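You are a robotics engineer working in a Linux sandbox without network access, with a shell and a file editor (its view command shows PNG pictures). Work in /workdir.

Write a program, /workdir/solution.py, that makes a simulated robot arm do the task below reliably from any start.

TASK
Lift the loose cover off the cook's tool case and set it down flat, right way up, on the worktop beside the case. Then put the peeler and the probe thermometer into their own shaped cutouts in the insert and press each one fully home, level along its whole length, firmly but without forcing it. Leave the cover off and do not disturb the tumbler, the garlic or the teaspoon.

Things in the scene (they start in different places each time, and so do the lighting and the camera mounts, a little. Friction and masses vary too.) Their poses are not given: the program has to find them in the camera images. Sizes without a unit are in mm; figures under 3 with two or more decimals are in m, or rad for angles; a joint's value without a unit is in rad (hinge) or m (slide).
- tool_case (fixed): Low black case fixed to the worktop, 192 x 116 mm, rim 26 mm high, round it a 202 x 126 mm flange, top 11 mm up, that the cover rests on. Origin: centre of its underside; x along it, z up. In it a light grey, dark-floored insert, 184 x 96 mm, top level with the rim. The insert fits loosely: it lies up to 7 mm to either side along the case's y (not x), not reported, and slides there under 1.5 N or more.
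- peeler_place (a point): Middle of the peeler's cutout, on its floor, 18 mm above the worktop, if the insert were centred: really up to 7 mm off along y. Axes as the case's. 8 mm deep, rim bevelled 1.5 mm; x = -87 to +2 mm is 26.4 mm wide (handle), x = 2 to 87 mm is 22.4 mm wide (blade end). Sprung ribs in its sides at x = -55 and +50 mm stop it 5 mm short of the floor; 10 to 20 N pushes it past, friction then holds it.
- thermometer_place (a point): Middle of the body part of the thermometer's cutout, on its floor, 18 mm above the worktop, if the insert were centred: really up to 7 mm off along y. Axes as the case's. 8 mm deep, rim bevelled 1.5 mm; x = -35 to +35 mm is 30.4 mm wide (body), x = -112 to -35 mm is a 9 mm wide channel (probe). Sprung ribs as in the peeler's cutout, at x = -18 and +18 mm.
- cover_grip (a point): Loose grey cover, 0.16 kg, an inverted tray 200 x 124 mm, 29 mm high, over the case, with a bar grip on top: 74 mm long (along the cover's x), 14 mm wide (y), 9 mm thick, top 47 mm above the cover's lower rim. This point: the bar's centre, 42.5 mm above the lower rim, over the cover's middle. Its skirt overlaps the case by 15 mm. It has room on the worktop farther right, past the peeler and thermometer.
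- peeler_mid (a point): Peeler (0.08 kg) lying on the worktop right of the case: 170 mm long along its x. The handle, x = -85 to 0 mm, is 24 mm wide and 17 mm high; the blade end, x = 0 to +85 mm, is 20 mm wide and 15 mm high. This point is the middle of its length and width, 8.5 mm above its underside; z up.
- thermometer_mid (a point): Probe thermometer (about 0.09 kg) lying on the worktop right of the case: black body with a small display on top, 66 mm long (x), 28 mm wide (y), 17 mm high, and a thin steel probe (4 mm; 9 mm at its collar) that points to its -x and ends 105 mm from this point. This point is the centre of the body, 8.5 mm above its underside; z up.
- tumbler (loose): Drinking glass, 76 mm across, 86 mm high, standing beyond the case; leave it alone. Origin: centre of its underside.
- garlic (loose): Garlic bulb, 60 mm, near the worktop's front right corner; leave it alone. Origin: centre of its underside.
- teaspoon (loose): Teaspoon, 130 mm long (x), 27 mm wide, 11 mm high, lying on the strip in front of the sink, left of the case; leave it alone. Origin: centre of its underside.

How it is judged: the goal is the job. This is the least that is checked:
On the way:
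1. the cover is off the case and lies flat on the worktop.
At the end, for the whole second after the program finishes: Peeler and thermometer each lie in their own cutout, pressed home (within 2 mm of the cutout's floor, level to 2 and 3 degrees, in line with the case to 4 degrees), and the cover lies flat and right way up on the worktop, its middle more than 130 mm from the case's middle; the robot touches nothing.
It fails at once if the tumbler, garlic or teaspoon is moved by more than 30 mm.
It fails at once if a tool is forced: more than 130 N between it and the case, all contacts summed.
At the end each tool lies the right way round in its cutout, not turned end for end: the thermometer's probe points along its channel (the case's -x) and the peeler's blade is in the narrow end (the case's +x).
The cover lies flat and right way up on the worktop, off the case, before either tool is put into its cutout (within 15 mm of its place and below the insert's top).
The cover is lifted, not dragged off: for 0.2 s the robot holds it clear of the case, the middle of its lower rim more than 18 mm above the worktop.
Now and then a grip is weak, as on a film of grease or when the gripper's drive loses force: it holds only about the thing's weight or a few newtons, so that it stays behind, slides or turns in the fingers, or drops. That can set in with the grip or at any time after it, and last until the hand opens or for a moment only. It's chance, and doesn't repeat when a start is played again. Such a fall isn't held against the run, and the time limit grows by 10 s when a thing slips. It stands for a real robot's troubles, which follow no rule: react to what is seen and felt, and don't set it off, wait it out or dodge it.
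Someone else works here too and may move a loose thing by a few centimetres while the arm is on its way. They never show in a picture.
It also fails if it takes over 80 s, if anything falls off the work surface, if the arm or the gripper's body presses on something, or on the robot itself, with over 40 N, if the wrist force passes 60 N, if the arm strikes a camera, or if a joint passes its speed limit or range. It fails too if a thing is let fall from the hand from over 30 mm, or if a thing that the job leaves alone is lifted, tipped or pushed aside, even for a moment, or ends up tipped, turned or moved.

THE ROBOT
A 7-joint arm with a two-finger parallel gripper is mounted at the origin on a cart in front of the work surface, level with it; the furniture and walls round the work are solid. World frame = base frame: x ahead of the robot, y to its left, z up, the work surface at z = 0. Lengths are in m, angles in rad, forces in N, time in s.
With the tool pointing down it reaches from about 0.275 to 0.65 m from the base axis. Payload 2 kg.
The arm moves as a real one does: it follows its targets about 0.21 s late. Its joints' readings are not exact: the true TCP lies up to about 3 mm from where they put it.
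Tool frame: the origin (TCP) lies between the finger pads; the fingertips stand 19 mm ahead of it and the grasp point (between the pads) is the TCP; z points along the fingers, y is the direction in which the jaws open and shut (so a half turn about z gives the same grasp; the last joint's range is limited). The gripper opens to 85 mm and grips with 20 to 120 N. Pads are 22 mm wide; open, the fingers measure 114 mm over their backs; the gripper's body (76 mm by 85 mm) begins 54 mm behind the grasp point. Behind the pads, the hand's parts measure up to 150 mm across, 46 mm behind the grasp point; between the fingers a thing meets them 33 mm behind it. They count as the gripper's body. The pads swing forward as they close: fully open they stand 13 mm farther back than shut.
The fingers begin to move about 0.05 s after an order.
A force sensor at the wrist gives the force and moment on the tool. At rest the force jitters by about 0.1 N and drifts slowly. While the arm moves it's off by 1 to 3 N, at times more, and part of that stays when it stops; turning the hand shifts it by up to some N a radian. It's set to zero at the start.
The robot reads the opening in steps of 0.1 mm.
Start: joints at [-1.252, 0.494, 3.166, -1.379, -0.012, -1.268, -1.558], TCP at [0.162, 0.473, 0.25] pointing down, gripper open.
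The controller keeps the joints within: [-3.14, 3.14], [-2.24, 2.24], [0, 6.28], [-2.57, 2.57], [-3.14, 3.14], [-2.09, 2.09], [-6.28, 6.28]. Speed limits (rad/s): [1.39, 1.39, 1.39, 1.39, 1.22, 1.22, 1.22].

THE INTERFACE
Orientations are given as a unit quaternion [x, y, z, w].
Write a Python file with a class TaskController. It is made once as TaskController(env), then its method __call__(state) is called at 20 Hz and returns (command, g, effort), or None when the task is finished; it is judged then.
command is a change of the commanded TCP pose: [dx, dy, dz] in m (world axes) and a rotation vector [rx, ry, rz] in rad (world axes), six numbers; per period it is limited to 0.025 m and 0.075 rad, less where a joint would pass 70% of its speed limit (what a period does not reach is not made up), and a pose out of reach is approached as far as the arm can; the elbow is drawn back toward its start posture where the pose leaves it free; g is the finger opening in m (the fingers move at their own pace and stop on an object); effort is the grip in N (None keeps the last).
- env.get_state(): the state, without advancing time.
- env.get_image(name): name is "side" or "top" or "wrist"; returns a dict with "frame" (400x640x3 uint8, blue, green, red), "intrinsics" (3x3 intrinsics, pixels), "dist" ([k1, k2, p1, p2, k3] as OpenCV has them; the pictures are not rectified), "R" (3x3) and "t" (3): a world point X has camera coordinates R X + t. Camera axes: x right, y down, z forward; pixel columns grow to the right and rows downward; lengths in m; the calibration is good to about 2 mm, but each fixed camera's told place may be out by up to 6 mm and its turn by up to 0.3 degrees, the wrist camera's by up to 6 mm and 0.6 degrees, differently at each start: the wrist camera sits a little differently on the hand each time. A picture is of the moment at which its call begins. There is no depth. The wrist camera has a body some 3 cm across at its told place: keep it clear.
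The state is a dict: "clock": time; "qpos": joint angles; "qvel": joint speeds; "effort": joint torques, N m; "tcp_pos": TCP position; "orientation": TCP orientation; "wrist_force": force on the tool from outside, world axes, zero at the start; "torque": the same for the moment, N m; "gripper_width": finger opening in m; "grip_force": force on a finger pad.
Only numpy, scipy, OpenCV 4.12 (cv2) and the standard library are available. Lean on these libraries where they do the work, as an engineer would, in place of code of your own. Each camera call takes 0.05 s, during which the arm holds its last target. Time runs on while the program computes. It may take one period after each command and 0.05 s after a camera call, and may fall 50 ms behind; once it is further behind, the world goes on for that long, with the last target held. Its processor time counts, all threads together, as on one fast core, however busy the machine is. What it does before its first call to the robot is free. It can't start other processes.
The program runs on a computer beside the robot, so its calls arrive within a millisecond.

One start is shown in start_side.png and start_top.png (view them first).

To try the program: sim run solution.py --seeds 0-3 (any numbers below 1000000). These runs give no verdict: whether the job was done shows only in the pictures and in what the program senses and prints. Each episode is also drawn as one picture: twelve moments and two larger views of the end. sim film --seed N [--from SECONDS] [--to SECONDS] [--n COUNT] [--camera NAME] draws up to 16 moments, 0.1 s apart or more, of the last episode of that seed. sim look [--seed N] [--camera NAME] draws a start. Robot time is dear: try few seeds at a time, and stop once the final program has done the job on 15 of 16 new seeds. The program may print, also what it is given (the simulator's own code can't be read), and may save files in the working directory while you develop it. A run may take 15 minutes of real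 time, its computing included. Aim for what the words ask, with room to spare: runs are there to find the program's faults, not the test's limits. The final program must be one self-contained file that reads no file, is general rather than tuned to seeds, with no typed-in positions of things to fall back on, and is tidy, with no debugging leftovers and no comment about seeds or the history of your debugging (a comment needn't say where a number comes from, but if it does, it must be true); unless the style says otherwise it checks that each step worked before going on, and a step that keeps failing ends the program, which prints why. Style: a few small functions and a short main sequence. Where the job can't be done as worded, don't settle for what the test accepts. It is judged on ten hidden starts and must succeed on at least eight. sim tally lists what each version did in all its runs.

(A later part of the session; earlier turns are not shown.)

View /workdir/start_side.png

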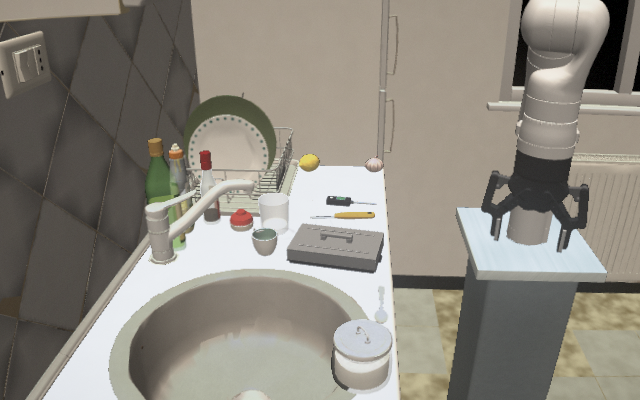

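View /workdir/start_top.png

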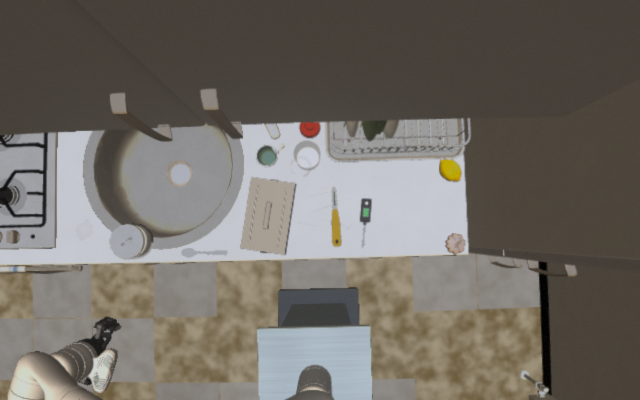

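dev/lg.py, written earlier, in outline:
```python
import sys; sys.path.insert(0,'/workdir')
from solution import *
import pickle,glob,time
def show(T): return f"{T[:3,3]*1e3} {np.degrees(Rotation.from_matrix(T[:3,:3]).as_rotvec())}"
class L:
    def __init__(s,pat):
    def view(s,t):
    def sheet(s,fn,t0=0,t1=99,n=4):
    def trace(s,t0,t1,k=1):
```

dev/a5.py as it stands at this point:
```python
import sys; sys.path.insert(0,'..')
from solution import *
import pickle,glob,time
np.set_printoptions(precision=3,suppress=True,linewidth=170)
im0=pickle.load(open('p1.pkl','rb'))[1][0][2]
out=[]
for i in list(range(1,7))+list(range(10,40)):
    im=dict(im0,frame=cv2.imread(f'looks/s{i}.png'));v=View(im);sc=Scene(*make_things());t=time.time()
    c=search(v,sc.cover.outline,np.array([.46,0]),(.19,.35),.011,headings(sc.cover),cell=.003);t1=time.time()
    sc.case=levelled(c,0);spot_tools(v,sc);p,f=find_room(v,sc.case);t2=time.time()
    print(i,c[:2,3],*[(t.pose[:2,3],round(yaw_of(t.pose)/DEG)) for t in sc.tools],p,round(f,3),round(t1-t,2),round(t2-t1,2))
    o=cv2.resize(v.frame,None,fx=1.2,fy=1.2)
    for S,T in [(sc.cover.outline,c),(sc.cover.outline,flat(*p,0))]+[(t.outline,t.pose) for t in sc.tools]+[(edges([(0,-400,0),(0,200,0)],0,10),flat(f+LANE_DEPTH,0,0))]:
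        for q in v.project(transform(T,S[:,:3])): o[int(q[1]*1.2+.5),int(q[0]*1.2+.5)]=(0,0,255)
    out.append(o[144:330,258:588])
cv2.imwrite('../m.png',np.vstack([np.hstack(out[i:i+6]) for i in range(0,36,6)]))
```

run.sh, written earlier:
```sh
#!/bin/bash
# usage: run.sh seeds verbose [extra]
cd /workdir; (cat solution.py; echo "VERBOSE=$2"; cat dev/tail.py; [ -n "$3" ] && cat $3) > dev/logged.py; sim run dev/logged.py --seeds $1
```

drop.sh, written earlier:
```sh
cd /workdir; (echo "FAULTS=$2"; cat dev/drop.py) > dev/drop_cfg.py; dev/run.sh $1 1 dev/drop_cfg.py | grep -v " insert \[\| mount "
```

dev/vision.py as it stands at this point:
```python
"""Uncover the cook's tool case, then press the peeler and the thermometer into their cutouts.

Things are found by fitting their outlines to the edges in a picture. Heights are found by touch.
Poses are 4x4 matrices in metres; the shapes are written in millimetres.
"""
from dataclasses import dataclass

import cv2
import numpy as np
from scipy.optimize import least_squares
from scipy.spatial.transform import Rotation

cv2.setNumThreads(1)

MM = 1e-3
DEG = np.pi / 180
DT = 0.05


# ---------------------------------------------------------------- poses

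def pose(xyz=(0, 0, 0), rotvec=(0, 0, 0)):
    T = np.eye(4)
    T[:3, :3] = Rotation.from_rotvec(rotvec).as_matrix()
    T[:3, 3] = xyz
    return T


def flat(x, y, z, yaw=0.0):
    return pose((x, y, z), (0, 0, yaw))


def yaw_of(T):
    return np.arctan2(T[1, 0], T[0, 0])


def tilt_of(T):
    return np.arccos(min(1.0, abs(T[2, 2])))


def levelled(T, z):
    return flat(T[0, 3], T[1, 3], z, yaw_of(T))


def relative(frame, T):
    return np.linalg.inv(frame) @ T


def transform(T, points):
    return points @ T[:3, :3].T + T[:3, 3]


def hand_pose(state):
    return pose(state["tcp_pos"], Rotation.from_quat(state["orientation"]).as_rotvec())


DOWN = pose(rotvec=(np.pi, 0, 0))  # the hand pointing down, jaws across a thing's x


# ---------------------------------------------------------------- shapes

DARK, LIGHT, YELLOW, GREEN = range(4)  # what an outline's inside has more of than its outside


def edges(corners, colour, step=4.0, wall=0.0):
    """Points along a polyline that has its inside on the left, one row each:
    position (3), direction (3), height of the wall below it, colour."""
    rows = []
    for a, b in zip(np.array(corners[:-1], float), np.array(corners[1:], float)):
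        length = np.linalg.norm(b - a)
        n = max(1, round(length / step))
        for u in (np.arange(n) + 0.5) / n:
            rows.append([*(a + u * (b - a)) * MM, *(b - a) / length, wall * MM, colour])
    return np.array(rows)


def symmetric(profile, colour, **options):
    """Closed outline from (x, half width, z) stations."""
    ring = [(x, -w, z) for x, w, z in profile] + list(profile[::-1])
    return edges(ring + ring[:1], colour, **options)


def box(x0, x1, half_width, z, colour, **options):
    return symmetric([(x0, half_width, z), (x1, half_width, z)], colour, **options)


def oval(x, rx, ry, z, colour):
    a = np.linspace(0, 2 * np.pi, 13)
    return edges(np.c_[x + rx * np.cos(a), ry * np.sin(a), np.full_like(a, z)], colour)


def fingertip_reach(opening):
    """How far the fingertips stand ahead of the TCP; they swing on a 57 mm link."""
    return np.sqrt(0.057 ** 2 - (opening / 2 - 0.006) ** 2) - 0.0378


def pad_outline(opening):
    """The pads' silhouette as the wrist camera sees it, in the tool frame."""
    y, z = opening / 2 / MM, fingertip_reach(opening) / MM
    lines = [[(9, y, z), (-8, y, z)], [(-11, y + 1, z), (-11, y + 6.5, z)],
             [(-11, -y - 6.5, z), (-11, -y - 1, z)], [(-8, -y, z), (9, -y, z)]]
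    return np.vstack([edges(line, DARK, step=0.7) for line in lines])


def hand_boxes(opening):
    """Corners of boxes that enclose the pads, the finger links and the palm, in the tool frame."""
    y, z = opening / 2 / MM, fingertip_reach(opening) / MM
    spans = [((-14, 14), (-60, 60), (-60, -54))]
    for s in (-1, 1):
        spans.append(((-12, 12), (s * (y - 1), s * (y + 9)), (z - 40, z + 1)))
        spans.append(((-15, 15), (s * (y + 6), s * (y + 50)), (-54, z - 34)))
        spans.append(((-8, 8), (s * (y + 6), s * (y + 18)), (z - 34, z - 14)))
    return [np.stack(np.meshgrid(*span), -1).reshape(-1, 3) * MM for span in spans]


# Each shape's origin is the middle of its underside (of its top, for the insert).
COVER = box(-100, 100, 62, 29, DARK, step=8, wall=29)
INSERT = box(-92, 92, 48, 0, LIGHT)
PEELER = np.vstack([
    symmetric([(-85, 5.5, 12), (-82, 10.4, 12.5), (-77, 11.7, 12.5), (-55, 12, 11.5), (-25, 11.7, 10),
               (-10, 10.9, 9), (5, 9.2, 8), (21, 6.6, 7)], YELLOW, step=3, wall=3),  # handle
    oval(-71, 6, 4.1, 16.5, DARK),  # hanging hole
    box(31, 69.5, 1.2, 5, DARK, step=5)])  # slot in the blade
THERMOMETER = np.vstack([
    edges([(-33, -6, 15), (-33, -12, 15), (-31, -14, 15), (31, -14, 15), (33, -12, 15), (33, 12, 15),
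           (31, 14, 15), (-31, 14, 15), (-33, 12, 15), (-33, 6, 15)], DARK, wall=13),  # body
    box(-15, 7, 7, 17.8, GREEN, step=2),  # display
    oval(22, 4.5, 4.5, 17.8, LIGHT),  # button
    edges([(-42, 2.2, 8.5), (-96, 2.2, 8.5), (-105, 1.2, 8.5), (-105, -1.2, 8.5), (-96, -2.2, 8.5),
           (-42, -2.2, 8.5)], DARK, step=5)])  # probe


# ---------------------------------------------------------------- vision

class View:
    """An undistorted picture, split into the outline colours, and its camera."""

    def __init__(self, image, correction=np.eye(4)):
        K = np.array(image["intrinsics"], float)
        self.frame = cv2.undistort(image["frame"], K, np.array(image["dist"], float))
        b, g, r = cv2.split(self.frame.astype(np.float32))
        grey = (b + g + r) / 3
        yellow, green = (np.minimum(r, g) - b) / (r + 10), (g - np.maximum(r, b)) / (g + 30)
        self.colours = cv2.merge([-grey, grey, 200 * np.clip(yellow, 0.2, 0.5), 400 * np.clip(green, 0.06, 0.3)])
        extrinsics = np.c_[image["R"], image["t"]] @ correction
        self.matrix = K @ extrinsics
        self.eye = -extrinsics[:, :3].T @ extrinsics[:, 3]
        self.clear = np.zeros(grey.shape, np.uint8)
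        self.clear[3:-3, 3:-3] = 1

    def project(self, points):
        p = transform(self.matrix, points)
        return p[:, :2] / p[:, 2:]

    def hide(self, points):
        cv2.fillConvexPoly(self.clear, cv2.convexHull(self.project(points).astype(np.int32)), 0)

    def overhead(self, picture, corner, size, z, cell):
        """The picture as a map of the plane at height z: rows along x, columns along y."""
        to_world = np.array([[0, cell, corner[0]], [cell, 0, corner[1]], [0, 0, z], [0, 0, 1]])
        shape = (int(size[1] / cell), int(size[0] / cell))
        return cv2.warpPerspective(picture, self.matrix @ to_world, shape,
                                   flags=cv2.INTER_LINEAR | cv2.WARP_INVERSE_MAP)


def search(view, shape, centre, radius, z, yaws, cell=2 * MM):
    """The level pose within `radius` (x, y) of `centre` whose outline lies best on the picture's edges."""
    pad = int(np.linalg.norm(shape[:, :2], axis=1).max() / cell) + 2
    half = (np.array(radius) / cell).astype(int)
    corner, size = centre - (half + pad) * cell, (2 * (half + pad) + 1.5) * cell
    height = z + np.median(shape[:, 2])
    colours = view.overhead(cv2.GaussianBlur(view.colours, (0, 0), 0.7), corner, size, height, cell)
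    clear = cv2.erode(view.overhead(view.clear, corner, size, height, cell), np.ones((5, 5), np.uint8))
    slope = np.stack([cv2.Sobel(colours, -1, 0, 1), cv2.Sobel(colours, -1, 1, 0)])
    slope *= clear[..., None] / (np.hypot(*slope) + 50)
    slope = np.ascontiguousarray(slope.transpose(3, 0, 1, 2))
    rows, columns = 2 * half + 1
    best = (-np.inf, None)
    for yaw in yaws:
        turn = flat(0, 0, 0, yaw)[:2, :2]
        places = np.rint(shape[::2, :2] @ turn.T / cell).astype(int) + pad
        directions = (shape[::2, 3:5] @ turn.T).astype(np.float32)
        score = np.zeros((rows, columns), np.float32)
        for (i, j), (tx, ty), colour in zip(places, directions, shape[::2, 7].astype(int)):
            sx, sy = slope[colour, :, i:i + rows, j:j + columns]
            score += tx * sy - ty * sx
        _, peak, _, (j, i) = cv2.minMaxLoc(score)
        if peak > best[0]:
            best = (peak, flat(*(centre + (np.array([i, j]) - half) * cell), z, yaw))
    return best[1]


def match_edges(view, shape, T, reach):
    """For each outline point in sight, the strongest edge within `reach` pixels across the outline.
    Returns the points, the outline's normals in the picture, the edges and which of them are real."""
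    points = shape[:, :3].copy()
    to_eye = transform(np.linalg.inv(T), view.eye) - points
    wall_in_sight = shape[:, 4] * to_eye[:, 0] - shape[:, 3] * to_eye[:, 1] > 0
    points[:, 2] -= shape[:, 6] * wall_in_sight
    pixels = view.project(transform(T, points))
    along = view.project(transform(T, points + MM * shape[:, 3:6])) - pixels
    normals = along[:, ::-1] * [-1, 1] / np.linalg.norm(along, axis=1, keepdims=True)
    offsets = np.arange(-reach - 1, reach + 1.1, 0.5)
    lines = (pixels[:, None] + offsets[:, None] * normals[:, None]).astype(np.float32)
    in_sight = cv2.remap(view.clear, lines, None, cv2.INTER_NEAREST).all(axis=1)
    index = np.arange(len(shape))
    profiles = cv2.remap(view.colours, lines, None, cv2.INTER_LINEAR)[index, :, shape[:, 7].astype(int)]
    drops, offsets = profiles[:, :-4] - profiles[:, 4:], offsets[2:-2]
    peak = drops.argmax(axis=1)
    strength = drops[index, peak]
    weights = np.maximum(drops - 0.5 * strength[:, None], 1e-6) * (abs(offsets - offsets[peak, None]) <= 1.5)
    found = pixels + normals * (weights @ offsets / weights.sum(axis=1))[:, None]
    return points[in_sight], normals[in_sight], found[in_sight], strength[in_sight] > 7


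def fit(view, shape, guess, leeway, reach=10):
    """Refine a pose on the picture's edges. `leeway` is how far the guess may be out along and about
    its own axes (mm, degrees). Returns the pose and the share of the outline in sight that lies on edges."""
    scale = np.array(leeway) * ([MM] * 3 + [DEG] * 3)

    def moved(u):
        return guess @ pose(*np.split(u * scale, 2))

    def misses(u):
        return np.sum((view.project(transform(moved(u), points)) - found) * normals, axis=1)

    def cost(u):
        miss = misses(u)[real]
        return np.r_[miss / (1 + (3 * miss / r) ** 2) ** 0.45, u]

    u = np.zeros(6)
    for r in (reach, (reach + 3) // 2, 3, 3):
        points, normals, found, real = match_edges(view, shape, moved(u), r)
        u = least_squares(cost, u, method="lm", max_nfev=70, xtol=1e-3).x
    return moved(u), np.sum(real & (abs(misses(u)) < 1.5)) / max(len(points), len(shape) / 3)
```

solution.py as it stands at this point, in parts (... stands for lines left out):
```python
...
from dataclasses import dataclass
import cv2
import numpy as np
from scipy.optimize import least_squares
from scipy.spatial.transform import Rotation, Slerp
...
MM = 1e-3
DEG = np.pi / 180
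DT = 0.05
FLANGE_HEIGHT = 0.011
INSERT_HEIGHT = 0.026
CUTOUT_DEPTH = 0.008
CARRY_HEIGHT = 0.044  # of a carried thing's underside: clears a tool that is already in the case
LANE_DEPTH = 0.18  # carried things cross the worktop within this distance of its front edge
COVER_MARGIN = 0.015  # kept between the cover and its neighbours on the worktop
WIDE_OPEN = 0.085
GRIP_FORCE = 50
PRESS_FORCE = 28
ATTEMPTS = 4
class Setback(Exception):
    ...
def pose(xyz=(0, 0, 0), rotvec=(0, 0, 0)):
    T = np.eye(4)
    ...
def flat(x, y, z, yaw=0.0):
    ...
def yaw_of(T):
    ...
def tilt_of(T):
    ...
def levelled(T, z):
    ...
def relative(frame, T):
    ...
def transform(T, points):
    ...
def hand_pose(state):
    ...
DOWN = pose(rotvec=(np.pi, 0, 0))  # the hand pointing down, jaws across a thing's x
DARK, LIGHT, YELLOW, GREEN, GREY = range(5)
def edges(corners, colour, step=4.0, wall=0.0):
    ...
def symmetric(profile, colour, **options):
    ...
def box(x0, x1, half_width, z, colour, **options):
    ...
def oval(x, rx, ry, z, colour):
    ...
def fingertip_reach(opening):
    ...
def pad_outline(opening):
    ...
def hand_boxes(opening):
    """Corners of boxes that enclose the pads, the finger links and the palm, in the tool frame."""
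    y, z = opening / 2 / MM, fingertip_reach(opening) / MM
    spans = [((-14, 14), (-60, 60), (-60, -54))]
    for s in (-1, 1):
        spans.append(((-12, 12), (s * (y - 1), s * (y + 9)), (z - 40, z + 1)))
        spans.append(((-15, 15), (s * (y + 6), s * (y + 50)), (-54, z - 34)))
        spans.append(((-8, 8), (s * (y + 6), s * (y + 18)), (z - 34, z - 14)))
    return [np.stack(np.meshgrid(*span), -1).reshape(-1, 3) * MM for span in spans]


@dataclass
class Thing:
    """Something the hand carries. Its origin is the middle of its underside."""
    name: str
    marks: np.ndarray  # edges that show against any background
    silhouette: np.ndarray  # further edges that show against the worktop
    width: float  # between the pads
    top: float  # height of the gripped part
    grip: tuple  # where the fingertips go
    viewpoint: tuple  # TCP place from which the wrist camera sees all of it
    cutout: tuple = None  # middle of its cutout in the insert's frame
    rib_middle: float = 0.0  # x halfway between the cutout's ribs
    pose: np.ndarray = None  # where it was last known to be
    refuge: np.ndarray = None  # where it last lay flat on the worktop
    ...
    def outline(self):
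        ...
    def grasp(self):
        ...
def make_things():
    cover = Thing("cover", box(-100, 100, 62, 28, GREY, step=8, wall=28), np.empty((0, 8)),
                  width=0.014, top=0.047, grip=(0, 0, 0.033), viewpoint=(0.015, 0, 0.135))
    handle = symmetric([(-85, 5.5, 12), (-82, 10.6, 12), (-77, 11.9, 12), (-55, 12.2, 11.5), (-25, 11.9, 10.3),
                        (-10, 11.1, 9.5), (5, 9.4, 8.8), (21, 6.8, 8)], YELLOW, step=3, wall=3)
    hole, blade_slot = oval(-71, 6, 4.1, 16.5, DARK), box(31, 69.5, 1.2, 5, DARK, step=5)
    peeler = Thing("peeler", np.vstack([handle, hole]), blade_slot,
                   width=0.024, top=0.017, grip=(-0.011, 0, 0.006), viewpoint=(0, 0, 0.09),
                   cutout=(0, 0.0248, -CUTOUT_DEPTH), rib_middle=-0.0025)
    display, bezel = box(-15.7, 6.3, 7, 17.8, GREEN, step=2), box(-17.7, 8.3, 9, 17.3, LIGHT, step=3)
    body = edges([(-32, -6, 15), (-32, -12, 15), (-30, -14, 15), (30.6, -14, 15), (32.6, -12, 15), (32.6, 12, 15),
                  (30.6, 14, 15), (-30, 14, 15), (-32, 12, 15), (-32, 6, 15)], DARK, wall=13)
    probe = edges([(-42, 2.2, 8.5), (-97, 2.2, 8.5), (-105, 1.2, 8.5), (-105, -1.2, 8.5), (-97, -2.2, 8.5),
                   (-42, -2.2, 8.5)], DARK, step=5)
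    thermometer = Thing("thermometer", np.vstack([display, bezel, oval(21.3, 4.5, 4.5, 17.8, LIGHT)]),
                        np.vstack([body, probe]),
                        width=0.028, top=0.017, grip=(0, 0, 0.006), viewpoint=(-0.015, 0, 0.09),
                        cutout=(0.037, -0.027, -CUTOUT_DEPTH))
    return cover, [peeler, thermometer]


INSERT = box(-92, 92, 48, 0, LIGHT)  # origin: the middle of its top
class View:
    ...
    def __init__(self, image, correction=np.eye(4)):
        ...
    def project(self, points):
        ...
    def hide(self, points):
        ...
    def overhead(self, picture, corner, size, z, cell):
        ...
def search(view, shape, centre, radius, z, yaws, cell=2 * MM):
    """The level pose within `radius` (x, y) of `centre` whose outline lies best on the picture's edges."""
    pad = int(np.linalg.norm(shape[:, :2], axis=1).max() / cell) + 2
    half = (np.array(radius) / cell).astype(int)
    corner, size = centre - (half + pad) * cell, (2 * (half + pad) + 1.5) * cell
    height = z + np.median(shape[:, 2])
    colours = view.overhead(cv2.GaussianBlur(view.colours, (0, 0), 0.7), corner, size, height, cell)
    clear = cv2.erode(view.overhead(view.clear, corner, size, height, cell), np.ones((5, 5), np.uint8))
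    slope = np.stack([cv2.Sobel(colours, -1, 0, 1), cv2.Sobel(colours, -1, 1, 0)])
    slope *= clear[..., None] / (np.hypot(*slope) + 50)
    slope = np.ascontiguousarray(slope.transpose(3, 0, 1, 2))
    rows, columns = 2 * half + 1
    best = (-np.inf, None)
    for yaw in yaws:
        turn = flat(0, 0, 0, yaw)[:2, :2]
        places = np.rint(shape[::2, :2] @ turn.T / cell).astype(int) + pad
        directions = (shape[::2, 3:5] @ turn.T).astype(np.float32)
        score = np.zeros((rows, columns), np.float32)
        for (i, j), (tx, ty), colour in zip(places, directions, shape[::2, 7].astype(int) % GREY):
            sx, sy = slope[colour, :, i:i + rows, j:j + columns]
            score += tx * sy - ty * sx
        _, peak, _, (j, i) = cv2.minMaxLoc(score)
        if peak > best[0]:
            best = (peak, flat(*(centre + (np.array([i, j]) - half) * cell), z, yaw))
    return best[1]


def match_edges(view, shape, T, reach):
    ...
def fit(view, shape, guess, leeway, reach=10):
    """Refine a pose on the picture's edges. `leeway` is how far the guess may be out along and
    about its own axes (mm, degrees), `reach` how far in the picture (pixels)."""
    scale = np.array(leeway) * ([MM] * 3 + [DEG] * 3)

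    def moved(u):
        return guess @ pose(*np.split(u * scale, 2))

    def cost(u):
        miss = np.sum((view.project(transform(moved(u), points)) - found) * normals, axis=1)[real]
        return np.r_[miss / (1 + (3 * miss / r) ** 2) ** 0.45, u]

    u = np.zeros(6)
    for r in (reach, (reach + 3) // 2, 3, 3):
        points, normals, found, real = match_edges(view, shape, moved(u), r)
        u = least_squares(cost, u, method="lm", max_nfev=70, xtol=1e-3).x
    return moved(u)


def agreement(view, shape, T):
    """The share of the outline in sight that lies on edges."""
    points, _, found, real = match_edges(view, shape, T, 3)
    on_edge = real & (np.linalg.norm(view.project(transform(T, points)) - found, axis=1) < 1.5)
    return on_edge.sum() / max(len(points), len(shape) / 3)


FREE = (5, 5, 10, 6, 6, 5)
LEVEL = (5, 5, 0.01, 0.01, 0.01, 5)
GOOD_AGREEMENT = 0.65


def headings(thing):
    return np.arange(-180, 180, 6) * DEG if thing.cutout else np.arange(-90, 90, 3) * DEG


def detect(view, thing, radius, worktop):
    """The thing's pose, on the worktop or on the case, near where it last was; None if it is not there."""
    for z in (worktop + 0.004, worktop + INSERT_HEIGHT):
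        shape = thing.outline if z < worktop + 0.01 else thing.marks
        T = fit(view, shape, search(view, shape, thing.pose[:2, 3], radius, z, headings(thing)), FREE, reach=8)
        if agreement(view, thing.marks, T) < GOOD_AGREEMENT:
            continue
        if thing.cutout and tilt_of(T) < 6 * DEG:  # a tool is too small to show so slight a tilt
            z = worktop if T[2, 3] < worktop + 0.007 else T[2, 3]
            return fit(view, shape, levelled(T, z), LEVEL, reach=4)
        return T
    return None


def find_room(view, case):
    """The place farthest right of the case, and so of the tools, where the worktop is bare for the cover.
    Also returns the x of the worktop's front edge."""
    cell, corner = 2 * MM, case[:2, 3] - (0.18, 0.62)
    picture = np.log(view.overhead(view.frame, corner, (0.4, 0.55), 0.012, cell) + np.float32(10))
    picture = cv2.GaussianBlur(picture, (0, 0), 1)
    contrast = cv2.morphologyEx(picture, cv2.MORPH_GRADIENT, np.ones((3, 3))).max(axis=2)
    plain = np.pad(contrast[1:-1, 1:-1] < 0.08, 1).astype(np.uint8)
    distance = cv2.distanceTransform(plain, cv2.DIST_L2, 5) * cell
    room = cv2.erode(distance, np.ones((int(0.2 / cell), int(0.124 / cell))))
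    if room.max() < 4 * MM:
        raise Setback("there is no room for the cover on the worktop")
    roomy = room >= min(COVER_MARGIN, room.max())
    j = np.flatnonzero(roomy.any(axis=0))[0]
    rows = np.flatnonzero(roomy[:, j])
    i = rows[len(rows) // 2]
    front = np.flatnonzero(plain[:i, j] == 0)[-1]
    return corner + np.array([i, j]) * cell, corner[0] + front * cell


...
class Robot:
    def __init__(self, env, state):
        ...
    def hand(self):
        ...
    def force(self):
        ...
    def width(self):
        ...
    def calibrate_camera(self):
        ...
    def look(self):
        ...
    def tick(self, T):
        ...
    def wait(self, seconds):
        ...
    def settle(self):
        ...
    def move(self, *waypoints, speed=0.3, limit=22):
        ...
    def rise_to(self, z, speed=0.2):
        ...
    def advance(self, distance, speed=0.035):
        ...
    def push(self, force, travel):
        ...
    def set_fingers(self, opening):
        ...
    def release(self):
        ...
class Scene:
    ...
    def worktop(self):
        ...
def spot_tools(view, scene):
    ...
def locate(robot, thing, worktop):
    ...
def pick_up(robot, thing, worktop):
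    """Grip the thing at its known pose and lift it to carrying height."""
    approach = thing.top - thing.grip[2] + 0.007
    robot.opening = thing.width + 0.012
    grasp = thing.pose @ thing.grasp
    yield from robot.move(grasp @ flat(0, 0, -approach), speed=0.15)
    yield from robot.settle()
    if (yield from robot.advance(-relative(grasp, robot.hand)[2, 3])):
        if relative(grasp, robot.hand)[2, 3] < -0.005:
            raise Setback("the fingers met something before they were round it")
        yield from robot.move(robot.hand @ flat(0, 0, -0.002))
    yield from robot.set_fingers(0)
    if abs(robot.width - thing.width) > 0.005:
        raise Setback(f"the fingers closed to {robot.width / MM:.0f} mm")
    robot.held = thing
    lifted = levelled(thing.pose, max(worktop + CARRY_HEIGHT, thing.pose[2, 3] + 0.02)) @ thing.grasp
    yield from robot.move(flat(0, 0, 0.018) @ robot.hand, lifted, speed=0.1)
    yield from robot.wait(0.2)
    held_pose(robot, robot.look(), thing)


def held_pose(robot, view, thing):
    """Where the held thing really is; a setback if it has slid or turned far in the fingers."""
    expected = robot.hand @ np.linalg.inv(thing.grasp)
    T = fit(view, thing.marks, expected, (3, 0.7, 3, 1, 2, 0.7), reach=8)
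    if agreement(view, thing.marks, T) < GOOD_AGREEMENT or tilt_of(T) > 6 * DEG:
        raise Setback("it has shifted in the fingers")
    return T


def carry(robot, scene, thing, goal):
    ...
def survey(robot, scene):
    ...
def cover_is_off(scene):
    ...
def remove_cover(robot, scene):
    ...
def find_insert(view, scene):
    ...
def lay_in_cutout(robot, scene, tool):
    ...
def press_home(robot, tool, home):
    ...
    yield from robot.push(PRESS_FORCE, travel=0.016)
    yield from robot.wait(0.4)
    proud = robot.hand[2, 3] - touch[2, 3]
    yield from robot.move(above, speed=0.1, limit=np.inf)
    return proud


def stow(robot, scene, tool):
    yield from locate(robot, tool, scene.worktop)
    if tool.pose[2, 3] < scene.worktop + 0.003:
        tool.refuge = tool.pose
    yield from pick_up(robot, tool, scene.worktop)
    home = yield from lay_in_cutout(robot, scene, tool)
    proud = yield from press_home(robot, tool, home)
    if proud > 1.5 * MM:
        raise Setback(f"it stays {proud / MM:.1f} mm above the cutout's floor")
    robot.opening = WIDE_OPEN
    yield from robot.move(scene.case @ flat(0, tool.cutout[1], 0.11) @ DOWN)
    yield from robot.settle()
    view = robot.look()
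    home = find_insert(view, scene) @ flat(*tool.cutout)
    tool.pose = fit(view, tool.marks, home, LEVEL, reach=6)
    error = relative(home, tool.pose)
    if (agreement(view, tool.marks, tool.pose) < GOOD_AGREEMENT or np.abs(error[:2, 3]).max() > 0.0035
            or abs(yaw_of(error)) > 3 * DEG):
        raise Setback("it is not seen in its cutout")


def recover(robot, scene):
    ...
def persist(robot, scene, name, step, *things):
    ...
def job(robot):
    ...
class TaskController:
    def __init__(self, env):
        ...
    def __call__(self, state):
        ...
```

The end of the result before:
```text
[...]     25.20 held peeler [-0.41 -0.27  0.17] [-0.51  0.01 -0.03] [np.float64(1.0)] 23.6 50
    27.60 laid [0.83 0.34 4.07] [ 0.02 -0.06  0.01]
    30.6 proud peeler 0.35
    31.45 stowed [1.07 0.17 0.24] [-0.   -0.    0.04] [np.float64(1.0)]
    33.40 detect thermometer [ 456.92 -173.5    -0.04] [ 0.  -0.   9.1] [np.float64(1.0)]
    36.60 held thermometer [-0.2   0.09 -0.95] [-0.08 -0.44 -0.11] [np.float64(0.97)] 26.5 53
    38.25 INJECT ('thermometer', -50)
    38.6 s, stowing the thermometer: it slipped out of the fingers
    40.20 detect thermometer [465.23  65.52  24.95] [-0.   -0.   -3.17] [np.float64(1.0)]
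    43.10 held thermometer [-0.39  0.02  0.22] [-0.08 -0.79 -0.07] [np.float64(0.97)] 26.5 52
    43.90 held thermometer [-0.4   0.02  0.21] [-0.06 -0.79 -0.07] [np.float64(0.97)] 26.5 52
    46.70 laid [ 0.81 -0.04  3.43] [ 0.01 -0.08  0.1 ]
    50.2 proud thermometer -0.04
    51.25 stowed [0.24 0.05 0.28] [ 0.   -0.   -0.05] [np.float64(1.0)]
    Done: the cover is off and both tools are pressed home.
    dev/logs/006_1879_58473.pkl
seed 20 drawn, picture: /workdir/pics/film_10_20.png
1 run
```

```bash
cd /workdir/dev; python3 - <<'E'
from lg import *
L('004').sheet('../m0.png',10,13,3);L('005').sheet('../m1.png',10,16,3);L('005').sheet('../m2.png',46,48.3,3)
cv2.imwrite('../m.png',np.vstack([cv2.imread(f'../m{i}.png') for i in range(3)]))
L('005').trace(14,17,2)
E
```

View /workdir/m.png

```text
14.0 [ 426.66 -149.51   61.94] [-0.35  0.43  1.62] 12.4 51.1 [0. 0. 0.] 0.003
14.1 [ 426.65 -149.5    61.92] [-0.29  0.43  1.78] 12.4 51.1 [0.   0.01 1.39] 0.002
14.2 [ 426.62 -149.49   62.03] [ 0.49  0.34 -1.27] 12.4 50.8 [0.   0.01 2.76] 0.009
14.3 [ 426.21 -149.4    63.01] [ 0.4   0.74 -2.33] 12.4 50.7 [0.   0.01 3.59] 0.066
14.4 [ 426.01 -149.33   66.44] [ 0.84  0.67 -2.3 ] 12.4 50.7 [0.05 1.12 3.37] 0.12
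14.5 [ 426.02 -149.29   71.97] [ 0.44  0.15 -2.66] 12.4 50.7 [0.06 1.31 3.01] 0.135
14.6 [ 426.   -148.92   78.26] [ 0.53 -0.11 -2.15] 12.4 50.7 [0.05 1.01 2.32] 0.35
14.7 [ 426.01 -147.11   84.37] [ 0.38  0.69 -1.9 ] 12.4 50.7 [0.02 0.51 1.16] 0.468
14.8 [ 426.19 -144.7    89.73] [ 0.11  0.82 -2.34] 12.4 50.7 [0. 0. 0.] 0.422
14.9 [ 426.49 -142.76   93.53] [ 0.79  0.63 -1.87] 12.4 50.7 [0. 0. 0.] 0.249
15.0 [ 426.71 -141.82   95.46] [ 0.22  0.74 -1.71] 13.4 17.8 [-0.03 -1.12  0.  ] 0.108
15.15 [ 426.67 -141.66   96.26] [ 0.38  0.65 -2.01] 12.1 54.0 [-0.12 -5.07  0.  ] 0.021
15.25 [ 426.56 -143.19   96.34] [ 0.82  0.98 -2.01] 12.1 54.0 [ 0.  -8.1  0. ] 0.068
15.35 [ 426.53 -149.11   96.35] [ 0.55  1.21 -1.59] 12.1 54.0 [  0.   -10.19   0.  ] 0.186
15.45 [ 426.58 -160.73   96.31] [ 1.03  1.99 -2.26] 12.1 54.0 [  0.   -11.35   0.  ] 0.298
15.55 [ 426.76 -177.42   96.34] [ 0.46  1.36 -1.6 ] 12.1 54.0 [  0.   -11.58   0.  ] 0.377
15.65 [ 426.95 -197.66   96.35] [ 0.46  0.81 -2.39] 12.1 54.0 [ 7.29 -8.08  0.  ] 0.418
15.75 [ 427.72 -219.45   96.31] [-0.02  0.45 -1.62] 12.1 54.0 [ 6.2  -6.87  0.  ] 0.446
15.85 [ 433.38 -239.47   96.29] [-0.25  0.07 -1.83] 12.1 54.0 [ 4.49 -4.98  0.  ] 0.607
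15.95 [ 443.15 -255.89   96.33] [ 0.06 -0.65 -1.81] 12.1 54.0 [ 2.15 -2.39  0.  ] 0.619
16.05 [ 452.67 -268.52   96.3 ] [ 0.85 -0.61 -2.7 ] 12.1 54.0 [0. 0. 0.] 0.495
16.15 [ 459.26 -276.56   96.19] [ 0.32 -0.58 -2.09] 12.1 54.0 [0. 0. 0.] 0.28
16.25 [ 462.31 -280.19   96.04] [ 0.41 -0.23 -2.05] 12.1 54.0 [0. 0. 0.] 0.113
16.35 [ 463.45 -281.47   95.99] [ 0.5   0.38 -2.63] 12.1 54.0 [0. 0. 0.] 0.042
16.45 [ 463.87 -281.83   95.96] [ 0.3   0.38 -2.27] 12.1 54.0 [0. 0. 0.] 0.015
16.55 [ 464.04 -281.96   95.99] [ 0.25  0.34 -2.19] 12.1 54.0 [-0.  0. -2.] 0.005
16.65 [ 464.17 -282.02   95.93] [ 0.08  0.54 -2.09] 12.1 54.0 [-0.  0. -2.] 0.012
16.75 [ 464.27 -282.06   94.51] [-0.05  0.19 -1.93] 12.1 54.0 [-0.  0. -2.] 0.057
16.85 [ 464.23 -282.06   91.54] [ 0.51  0.16 -1.69] 12.1 54.0 [-0.  0. -2.] 0.078
16.95 [ 464.23 -282.04   87.9 ] [ 0.26 -0.02 -2.03] 12.1 54.0 [-0.  0. -2.] 0.087
```

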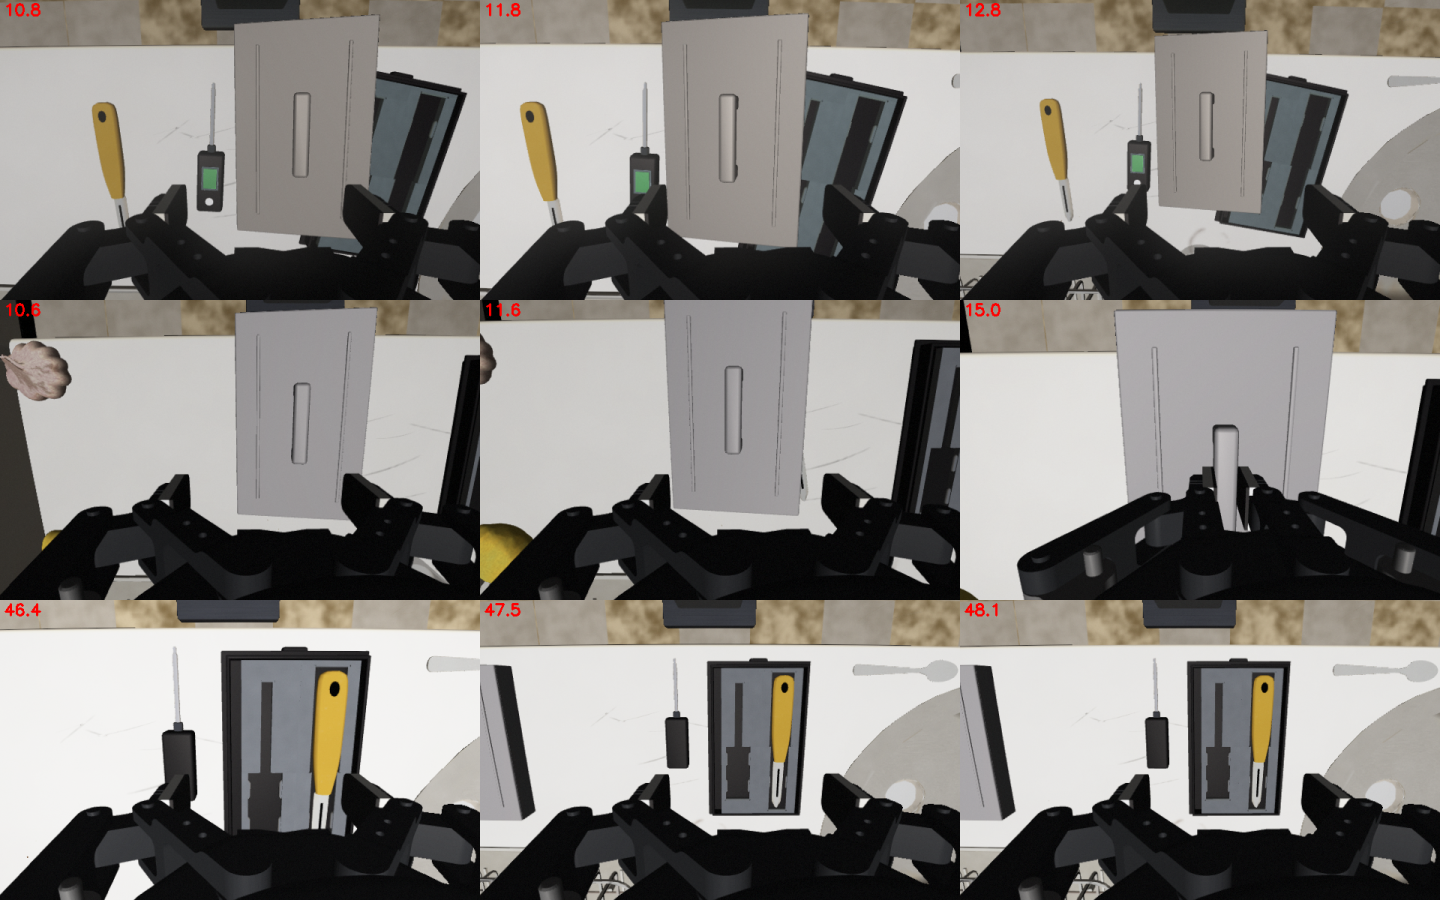

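```bash
cd /workdir; python3 - <<'E'
s=open('solution.py').read()
def rep(a,b,n=1):
    global s
    assert s.count(a)>=1,a
    s=s.replace(a,b)
rep('''shape[::2, 7].astype(int) % GREY):
            sx, sy = slope[colour, :, i:i + rows, j:j + columns]
            score += tx * sy - ty * sx
''','''shape[::2, 7].astype(int)):
            sx, sy = slope[colour % GREY, :, i:i + rows, j:j + columns]
            inward = tx * sy - ty * sx
            score += np.maximum(inward, -0.7 * inward) if colour == GREY else inward
''')
rep("    for r in (reach, (reach + 3) // 2, 3, 3):","    for r in (reach, reach, (reach + 3) // 2, 3, 3):")
a=s.index("def detect");b=s.index("def find_room")
s=s[:a]+'''def detect(view, thing, radius, worktop):
    """The thing's pose near where it last was, on the worktop or resting on something; None if not seen."""
    best, shape, T = 0.0, None, None
    for height in (0.0, 0.012, 0.025):
        edges_shown = thing.marks if height > 0.02 else thing.outline
        guess = search(view, edges_shown, thing.pose[:2, 3], radius, worktop + height, headings(thing), thing.cell)
        candidate = fit(view, edges_shown, guess, FREE, reach=round(thing.cell / MM * 4))
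        share = agreement(view, thing.marks, candidate)
        if share > best:
            best, shape, T = share, edges_shown, candidate
        if best > 0.92:
            break
    if best < 0.75:
        return None
    if thing.cutout and tilt_of(T) < 6 * DEG:  # a tool is too small to show so slight a tilt
        z = worktop if T[2, 3] < worktop + 0.007 else T[2, 3]
        return fit(view, shape, levelled(T, z), LEVEL, reach=4)
    return T


'''+s[b:]
rep("    cutout: tuple = None","    cell: float = 2 * MM  # how finely to search for it\n    cutout: tuple = None")
rep("viewpoint=(0.015, 0, 0.135))","viewpoint=(0.01, 0, 0.14), cell=4 * MM)")
open('solution.py','w').write(s)
E
cd dev; python3 a5.py | awk '{print $1,$2,$3,$(NF-1)}' | tr '\n' ';'; python3 - <<'E'
from lg import *
import solution
for p,ts,g in (('004',(3.8,10.8,11.8,12.8,14,14.8,16,17.1),None),('005',(3.3,10.6,11.6,20),None),('006',(3.3,13.6),None),('002',(3.6,13.9),None)):
    l=L(p)
    for t in ts:
        v,H=l.view(t);cover.pose=H@flat(-.02,.015,0);t0=time.time();T=detect(v,cover,(.07,.07),0);print(p,t,None if T is None else (show(T),agreement(v,cover.marks,T)),round(time.time()-t0,2))
for th_,p,ts in ((pe,'006',(15.3,21.5,31.4,40.2)),(th,'006',(33.4,40.2,51.2,21.5)),(th,'005',(35,46.4,47.5)),(th,'000',(33.6,))):
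    l=L(p)
    for t in ts:
        v,H=l.view(t);th_.pose=H;t0=time.time();T=detect(v,th_,(.07,.07),0);print(th_.name,p,t,None if T is None else (show(T),agreement(v,th_.marks,T)),round(time.time()-t0,2))
E
```

```text
1 [0.463 0.123] 0.11;2 [0.448 0.075] 0.11;3 [0.445 0.069] 0.11;4 [0.433 0.099] 0.1;5 [0.451 0.102] 0.1;6 [0.463 0.087] 0.1;10 [0.463 0.093] 0.1;11 [0.421 0.087] 0.1;12 [0.448 0.117] 0.09;13 [0.472 0.099] 0.1;14 [0.436 0.081] 0.09;15 [0.454 0.099] 0.1;16 [0.457 0.078] 0.1;17 [0.469 0.069] 0.1;18 [0.445 0.087] 0.1;19 [0.445 0.111] 0.1;20 [0.442 0.102] 0.09;21 [0.442 0.108] 0.1;22 [0.43 0.069] 0.09;23 [0.466 0.114] 0.09;24 [0.457 0.072] 0.09;25 [0.451 0.078] 0.1;26 [0.442 0.081] 0.09;27 [0.469 0.093] 0.1;28 [0.457 0.129] 0.1;29 [0.421 0.087] 0.1;30 [0.457 0.078] 0.1;31 [0.463 0.075] 0.1;32 [0.436 0.102] 0.1;33 [0.424 0.078] 0.1;34 [0.445 0.108] 0.1;35 [0.442 0.093] 0.1;36 [0.424 0.069] 0.1;37 [0.445 0.093] 0.1;38 [0.433 0.069] 0.1;39 [0.46 0.078] 0.1;004 3.8 ('[473.21 112.22  11.78] [ -0.35  -0.5  -10.27]', np.float64(0.9841269841269841)) 0.04
004 10.8 ('[429.15  25.51  16.29] [10.46 -3.32  1.07]', np.float64(0.9863013698630136)) 0.04
004 11.8 ('[428.68  25.48  15.14] [ 9.99 -4.37  1.17]', np.float64(0.9206349206349206)) 0.04
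004 12.8 ('[429.65  25.52  15.5 ] [11.05 -4.29  1.29]', np.float64(0.9146341463414634)) 0.15
004 14 ('[428.64  25.43  15.05] [ 9.9  -4.42  1.16]', np.float64(0.9206349206349206)) 0.04
004 14.8 ('[428.68  25.48  15.2 ] [10.09 -4.31  1.17]', np.float64(0.9047619047619048)) 0.16
004 16 ('[427.62  22.82  20.01] [  7.88 -16.83  -0.84]', np.float64(0.7721518987341772)) 0.14
004 17.1 ('[428.65  25.45  15.18] [ 9.99 -4.41  1.14]', np.float64(0.9193548387096774)) 0.16
005 3.3 ('[462.67  91.59  11.92] [0.01 0.03 0.29]', np.float64(1.0)) 0.04
005 10.6 ('[ 427.76 -142.49    9.33] [8.02 0.55 0.16]', np.float64(0.9565217391304348)) 0.04
005 11.6 ('[ 427.04 -142.05   10.06] [ 8.2  -0.4   0.27]', np.float64(0.9310344827586207)) 0.08
005 20 ('[ 466.48 -283.41    1.45] [-0.6  -0.17  0.01]', np.float64(0.9827586206896551)) 0.04
006 3.3 ('[462.58  94.58  10.91] [-0.09 -0.52  0.63]', np.float64(0.9696969696969697)) 0.04
006 13.6 ('[ 465.27 -287.64    0.05] [-0.43 -0.51  0.01]', np.float64(1.0)) 0.03
002 3.6 ('[478.78  97.45  11.32] [ 0.33 -0.36 -9.42]', np.float64(1.0)) 0.04
002 13.9 ('[ 465.12 -280.62    0.58] [ 0.09 -0.41 -0.  ]', np.float64(1.0)) 0.03
peeler 006 15.3 ('[448.05 -55.33  -0.  ] [-0.  -0.  -5.5]', np.float64(1.0)) 0.07
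peeler 006 21.5 ('[466.37  95.08  25.62] [-0.   -0.    0.61]', np.float64(1.0)) 0.07
peeler 006 31.4 ('[463.39 119.58  18.05] [-0.  -0.   0.7]', np.float64(1.0)) 0.06
peeler 006 40.2 ('[463.48 119.19  18.94] [-0.   -0.    0.82]', np.float64(1.0)) 0.06
thermometer 006 33.4 ('[ 456.9  -173.51   -0.  ] [ 0.  -0.   9.1]', np.float64(1.0)) 0.09
thermometer 006 40.2 ('[465.26  65.53  24.87] [-0.   -0.   -3.18]', np.float64(1.0)) 0.11
thermometer 006 51.2 ('[498.36  65.04  22.1 ] [-8.93  0.22  2.4 ]', np.float64(0.9871794871794872)) 0.11
thermometer 006 21.5 None 0.33
thermometer 005 35 ('[ 455.1  -157.62   -0.  ] [ -0.  -0. -13.]', np.float64(1.0)) 0.09
thermometer 005 46.4 None 0.25
thermometer 005 47.5 None 0.29
thermometer 000 33.6 ('[495.01  57.16  16.93] [-0.   -0.   -7.49]', np.float64(1.0)) 0.12
```

```bash
cd /workdir; python3 - <<'E'
s=open('solution.py').read()
def rep(a,b,n=1):
    global s
    assert s.count(a)>=1,a
    s=s.replace(a,b)
rep('''    if thing.cutout and tilt_of(T) < 6 * DEG:  # a tool is too small to show so slight a tilt
        z = worktop if T[2, 3] < worktop + 0.007 else T[2, 3]
        return fit(view, shape, levelled(T, z), LEVEL, reach=4)
    return T
''','''    if thing.cutout and tilt_of(T) < 10 * DEG:  # a tool is too small for so slight a tilt to be trusted
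        T = fit(view, shape, levelled(T, T[2, 3]), LEVEL, reach=5)
        if T[2, 3] < worktop + 0.007:
            T = fit(view, shape, levelled(T, worktop), SLIDING, reach=4)
    return T
''')
rep("LEVEL = (5, 5, 0.01, 0.01, 0.01, 5)\n","LEVEL = (5, 5, 10, 0.01, 0.01, 5)\nSLIDING = (5, 5, 0.01, 0.01, 0.01, 5)\nGRIPPED = (3, 0.7, 3, 1, 2, 0.7)\n")
rep("expected, (3, 0.7, 3, 1, 2, 0.7), reach=8","expected, GRIPPED, reach=8")
rep("tool.marks, home, LEVEL, reach=6","tool.marks, home, SLIDING, reach=6")
rep("    refuge: np","    blocked_at: np.ndarray = None  # where it lay when the fingers could not get round it\n    refuge: np")
rep('''            raise Setback("the fingers met something before they were round it")
        yield from robot.move(robot.hand @ flat(0, 0, -0.002))
''','''            thing.blocked_at = thing.pose
            raise Setback("the fingers met something before they were round it")
        yield from robot.move(robot.hand @ flat(0, 0, -0.001))
''')
rep("[2, 3] < -0.005:","[2, 3] < -0.004:")
rep('''def stow(robot, scene, tool):
    yield from locate(robot, tool, scene.worktop)
    if tool.pose[2, 3] < scene.worktop + 0.003:
        tool.refuge = tool.pose
''','''def slide_clear(robot, view, tool):
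    """With closed fingertips on the tool's top, slide it toward the side that shows more bare worktop."""
    def brightness(side):
        strip = [(tool.grip[0], side * (tool.width / 2 + gap * MM), 0) for gap in range(4, 30)]
        pixels = view.project(transform(tool.pose, np.array(strip))).astype(np.float32)
        return cv2.remap(view.frame, pixels[None], None, cv2.INTER_LINEAR).mean()

    side = max((-1, 1), key=brightness)
    robot.opening = 0
    yield from robot.move(tool.pose @ flat(tool.grip[0], 0, tool.top + fingertip_reach(0) + 0.018) @ DOWN,
                          speed=0.15)
    yield from robot.settle()
    yield from robot.advance(0.014)
    yield from robot.push(4, travel=0.025)
    yield from robot.move(robot.target @ flat(0, -side * 0.02, 0), speed=0.05)
    yield from robot.wait(0.2)


def stow(robot, scene, tool):
    view = yield from locate(robot, tool, scene.worktop)
    if tool.blocked_at is not None and np.linalg.norm(relative(tool.blocked_at, tool.pose)[:3, 3]) < 0.005:
        yield from slide_clear(robot, view, tool)
        yield from locate(robot, tool, scene.worktop)
    if tool.pose[2, 3] < scene.worktop + 0.003:
        tool.refuge = tool.pose
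''')
open('solution.py','w').write(s)
E
cat > dev/crowd.py <<'E'
_lay=lay_in_cutout
def lay_in_cutout(robot,scene,tool):
    if tool.name in CROWD:
        y=CROWD.pop(tool.name)
        yield from carry(robot,scene,tool,scene.case@flat(-.02,y,CARRY_HEIGHT))
        yield from robot.advance(.045); yield from robot.release()
        raise Setback('INJECT crowd')
    return (yield from _lay(robot,scene,tool))
E
dev/drop.sh 15 "[('cover',-50),('peeler',-95)]"; (echo "CROWD={'peeler':-.078,'thermometer':-.083}"; cat dev/crowd.py) > dev/c.py; dev/run.sh 17 1 dev/c.py | grep -v " insert \[\| mount "
```

```text
seed 15: ran (57.68 s, 0.63 s of it while the program computed)
  peaks (forces smoothed over 0.04 s; joint_speed as a share of its limit): {'wrist_N': 29.03, 'joint_speed': 0.61}
  printed:
     3.80 detect cover [473.22 112.2   11.86] [ -0.3   -0.53 -10.26] [np.float64(0.98)]
     4.55 detect cover [473.34 112.27  11.73] [ -0.16  -0.47 -10.26] [np.float64(0.97)]
     7.85 held cover [-0.94 -0.03 -0.59] [-0.23 -0.21 -0.08] [np.float64(0.95)] 12.4 52
     7.85 room [ 473.22 -281.8 ] 0.3492173988216434
     8.96 INJECT ('cover', -50)
    9.3 s, taking the cover off: it slipped out of the fingers
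    10.81 detect cover [428.63  25.46  16.38] [10.29 -3.03  1.05] [np.float64(0.93)]
    11.76 detect cover [428.01  25.36  14.51] [ 9.39 -4.19  1.17] [np.float64(0.26)]
    15.41 held cover [-1.27 -0.38 -3.87] [ 0.14  1.06 -0.46] [np.float64(0.93)] 12.3 54
    21.06 detect cover [ 474.92 -282.71    1.13] [-0.08 -0.67  0.03] [np.float64(0.97)]
    22.71 detect thermometer [483.86 -68.14   0.86] [-0.   -0.   -2.99] [np.float64(1.0)]
    25.91 held thermometer [ 0.03  0.06 -1.66] [-0.1  -1.01 -0.01] [np.float64(1.0)] 26.5 53
    27.61 held thermometer [-0.01  0.04 -1.66] [-0.09 -0.9  -0.07] [np.float64(1.0)] 26.5 53
    30.41 laid [0.48 0.04 5.26] [ 0.02 -0.08  0.04]
    33.9 proud thermometer -0.02
    34.91 stowed [ 0.28  2.99 -0.67] [-0.   -0.   -0.08] [np.float64(1.0)]
    36.71 detect peeler [ 484.61 -173.81    0.86] [-0.   -0.    1.69] [np.float64(0.98)]
    39.91 held peeler [-0.52  0.07 -2.49] [-0.39 -0.65 -0.04] [np.float64(0.95)] 23.5 52
    41.51 INJECT ('peeler', -95)
    41.9 s, stowing the peeler: it slipped out of the fingers
    43.41 detect peeler [459.48   1.58   0.86] [ 0.  -0.  -6.2] [np.float64(0.98)]
    44.77 detect peeler [460.62   2.87   0.86] [-0.  -0.  -3.4] [np.float64(0.97)]
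    48.03 held peeler [-0.8   0.3  -2.14] [-0.48 -3.71  0.05] [np.float64(0.97)] 23.5 52
    49.63 held peeler [-0.96  0.11 -0.59] [-0.54 -3.53  0.04] [np.float64(0.96)] 23.5 52
    52.18 laid [1.59 0.14 4.5 ] [ 0.03 -0.07 -0.08]
    55.4 proud peeler 0.16
    56.33 stowed [ 0.93  5.59 -0.65] [-0.   -0.    0.33] [np.float64(0.96)]
    Done: the cover is off and both tools are pressed home.
    dev/logs/007_1979_16689.pkl
seed 15 drawn, picture: /workdir/pics/film_11_15.png
1 run
seed 17: ran (72.36 s, 0.26 s of it while the program computed)
  peaks (forces smoothed over 0.04 s; joint_speed as a share of its limit): {'wrist_N': 29.18, 'joint_speed': 0.46}
  printed:
     3.40 detect cover [476.03  80.64  11.1 ] [ 1.07 -0.23 -2.8 ] [np.float64(0.96)]
     4.10 detect cover [475.97  80.53  11.04] [ 0.5  -0.12 -2.75] [np.float64(1.0)]
     7.40 held cover [-0.02 -0.07 -0.31] [-0.06 -0.07  0.04] [np.float64(1.0)] 12.4 52
     7.40 room [ 470.03 -281.36] 0.3520268841794625
    13.79 detect cover [ 470.35 -280.71    0.47] [ 0.18 -0.18  0.06] [np.float64(1.0)]
    15.44 detect thermometer [454.54 -78.39   0.1 ] [ 0.   -0.    2.16] [np.float64(1.0)]
    18.69 held thermometer [ 0.44  0.04 -1.37] [-0.1  -0.41  0.04] [np.float64(1.0)] 26.5 53
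    21.1 s, stowing the thermometer: INJECT crowd
    22.94 detect thermometer [451.61  -3.34   0.1 ] [ 0.   -0.   -2.94] [np.float64(1.0)]
    24.3 s, stowing the thermometer: the fingers met something before they were round it
    25.94 detect thermometer [451.52  -3.41   0.1 ] [ 0.   -0.   -2.96] [np.float64(1.0)]
    30.74 detect thermometer [451.8  -22.39   0.1 ] [ 0.   -0.   -2.89] [np.float64(1.0)]
    34.05 held thermometer [ 0.54  0.   -1.23] [-0.08 -0.64  0.03] [np.float64(1.0)] 26.5 53
    35.15 held thermometer [ 0.49 -0.01 -1.2 ] [-0.06 -0.58  0.04] [np.float64(1.0)] 26.5 53
    38.10 laid [ 0.18 -0.31  4.06] [-0.01 -0.09 -0.11]
    41.7 proud thermometer -0.54
    42.70 stowed [ 0.25 -4.37  0.73] [-0.    0.   -0.03] [np.float64(1.0)]
    44.25 detect peeler [ 485.82 -156.65    0.1 ] [ -0.    -0.   -11.65] [np.float64(0.99)]
    47.46 held peeler [-0.1   0.11 -1.54] [-0.12 -0.49 -0.06] [np.float64(1.0)] 23.5 53
    50.6 s, stowing the peeler: INJECT crowd
    52.36 detect peeler [452.74   0.89   0.1 ] [ 0.   -0.   -3.31] [np.float64(0.97)]
    53.7 s, stowing the peeler: the fingers met something before they were round it
    55.31 detect peeler [452.74   0.6    0.1 ] [ 0.   -0.   -3.31] [np.float64(1.0)]
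    60.01 detect peeler [452.98 -18.35   0.1 ] [ 0.   -0.   -3.26] [np.float64(0.99)]
    63.21 held peeler [-0.01  0.1  -1.62] [-0.14 -0.61 -0.04] [np.float64(1.0)] 23.5 52
    64.66 held peeler [-0.16 -0.2  -0.46] [-0.33 -0.15 -0.01] [np.float64(1.0)] 23.5 52
    67.06 laid [ 0.7  -0.01  4.76] [-0.01 -0.05 -0.04]
    70.1 proud peeler 0.43
    71.01 stowed [ 1.64 -2.96 -0.05] [-0.    0.    0.04] [np.float64(1.0)]
    Done: the cover is off and both tools are pressed home.
    dev/logs/008_2007_300.pkl
seed 17 drawn, picture: /workdir/pics/film_12_17.png
1 run
```

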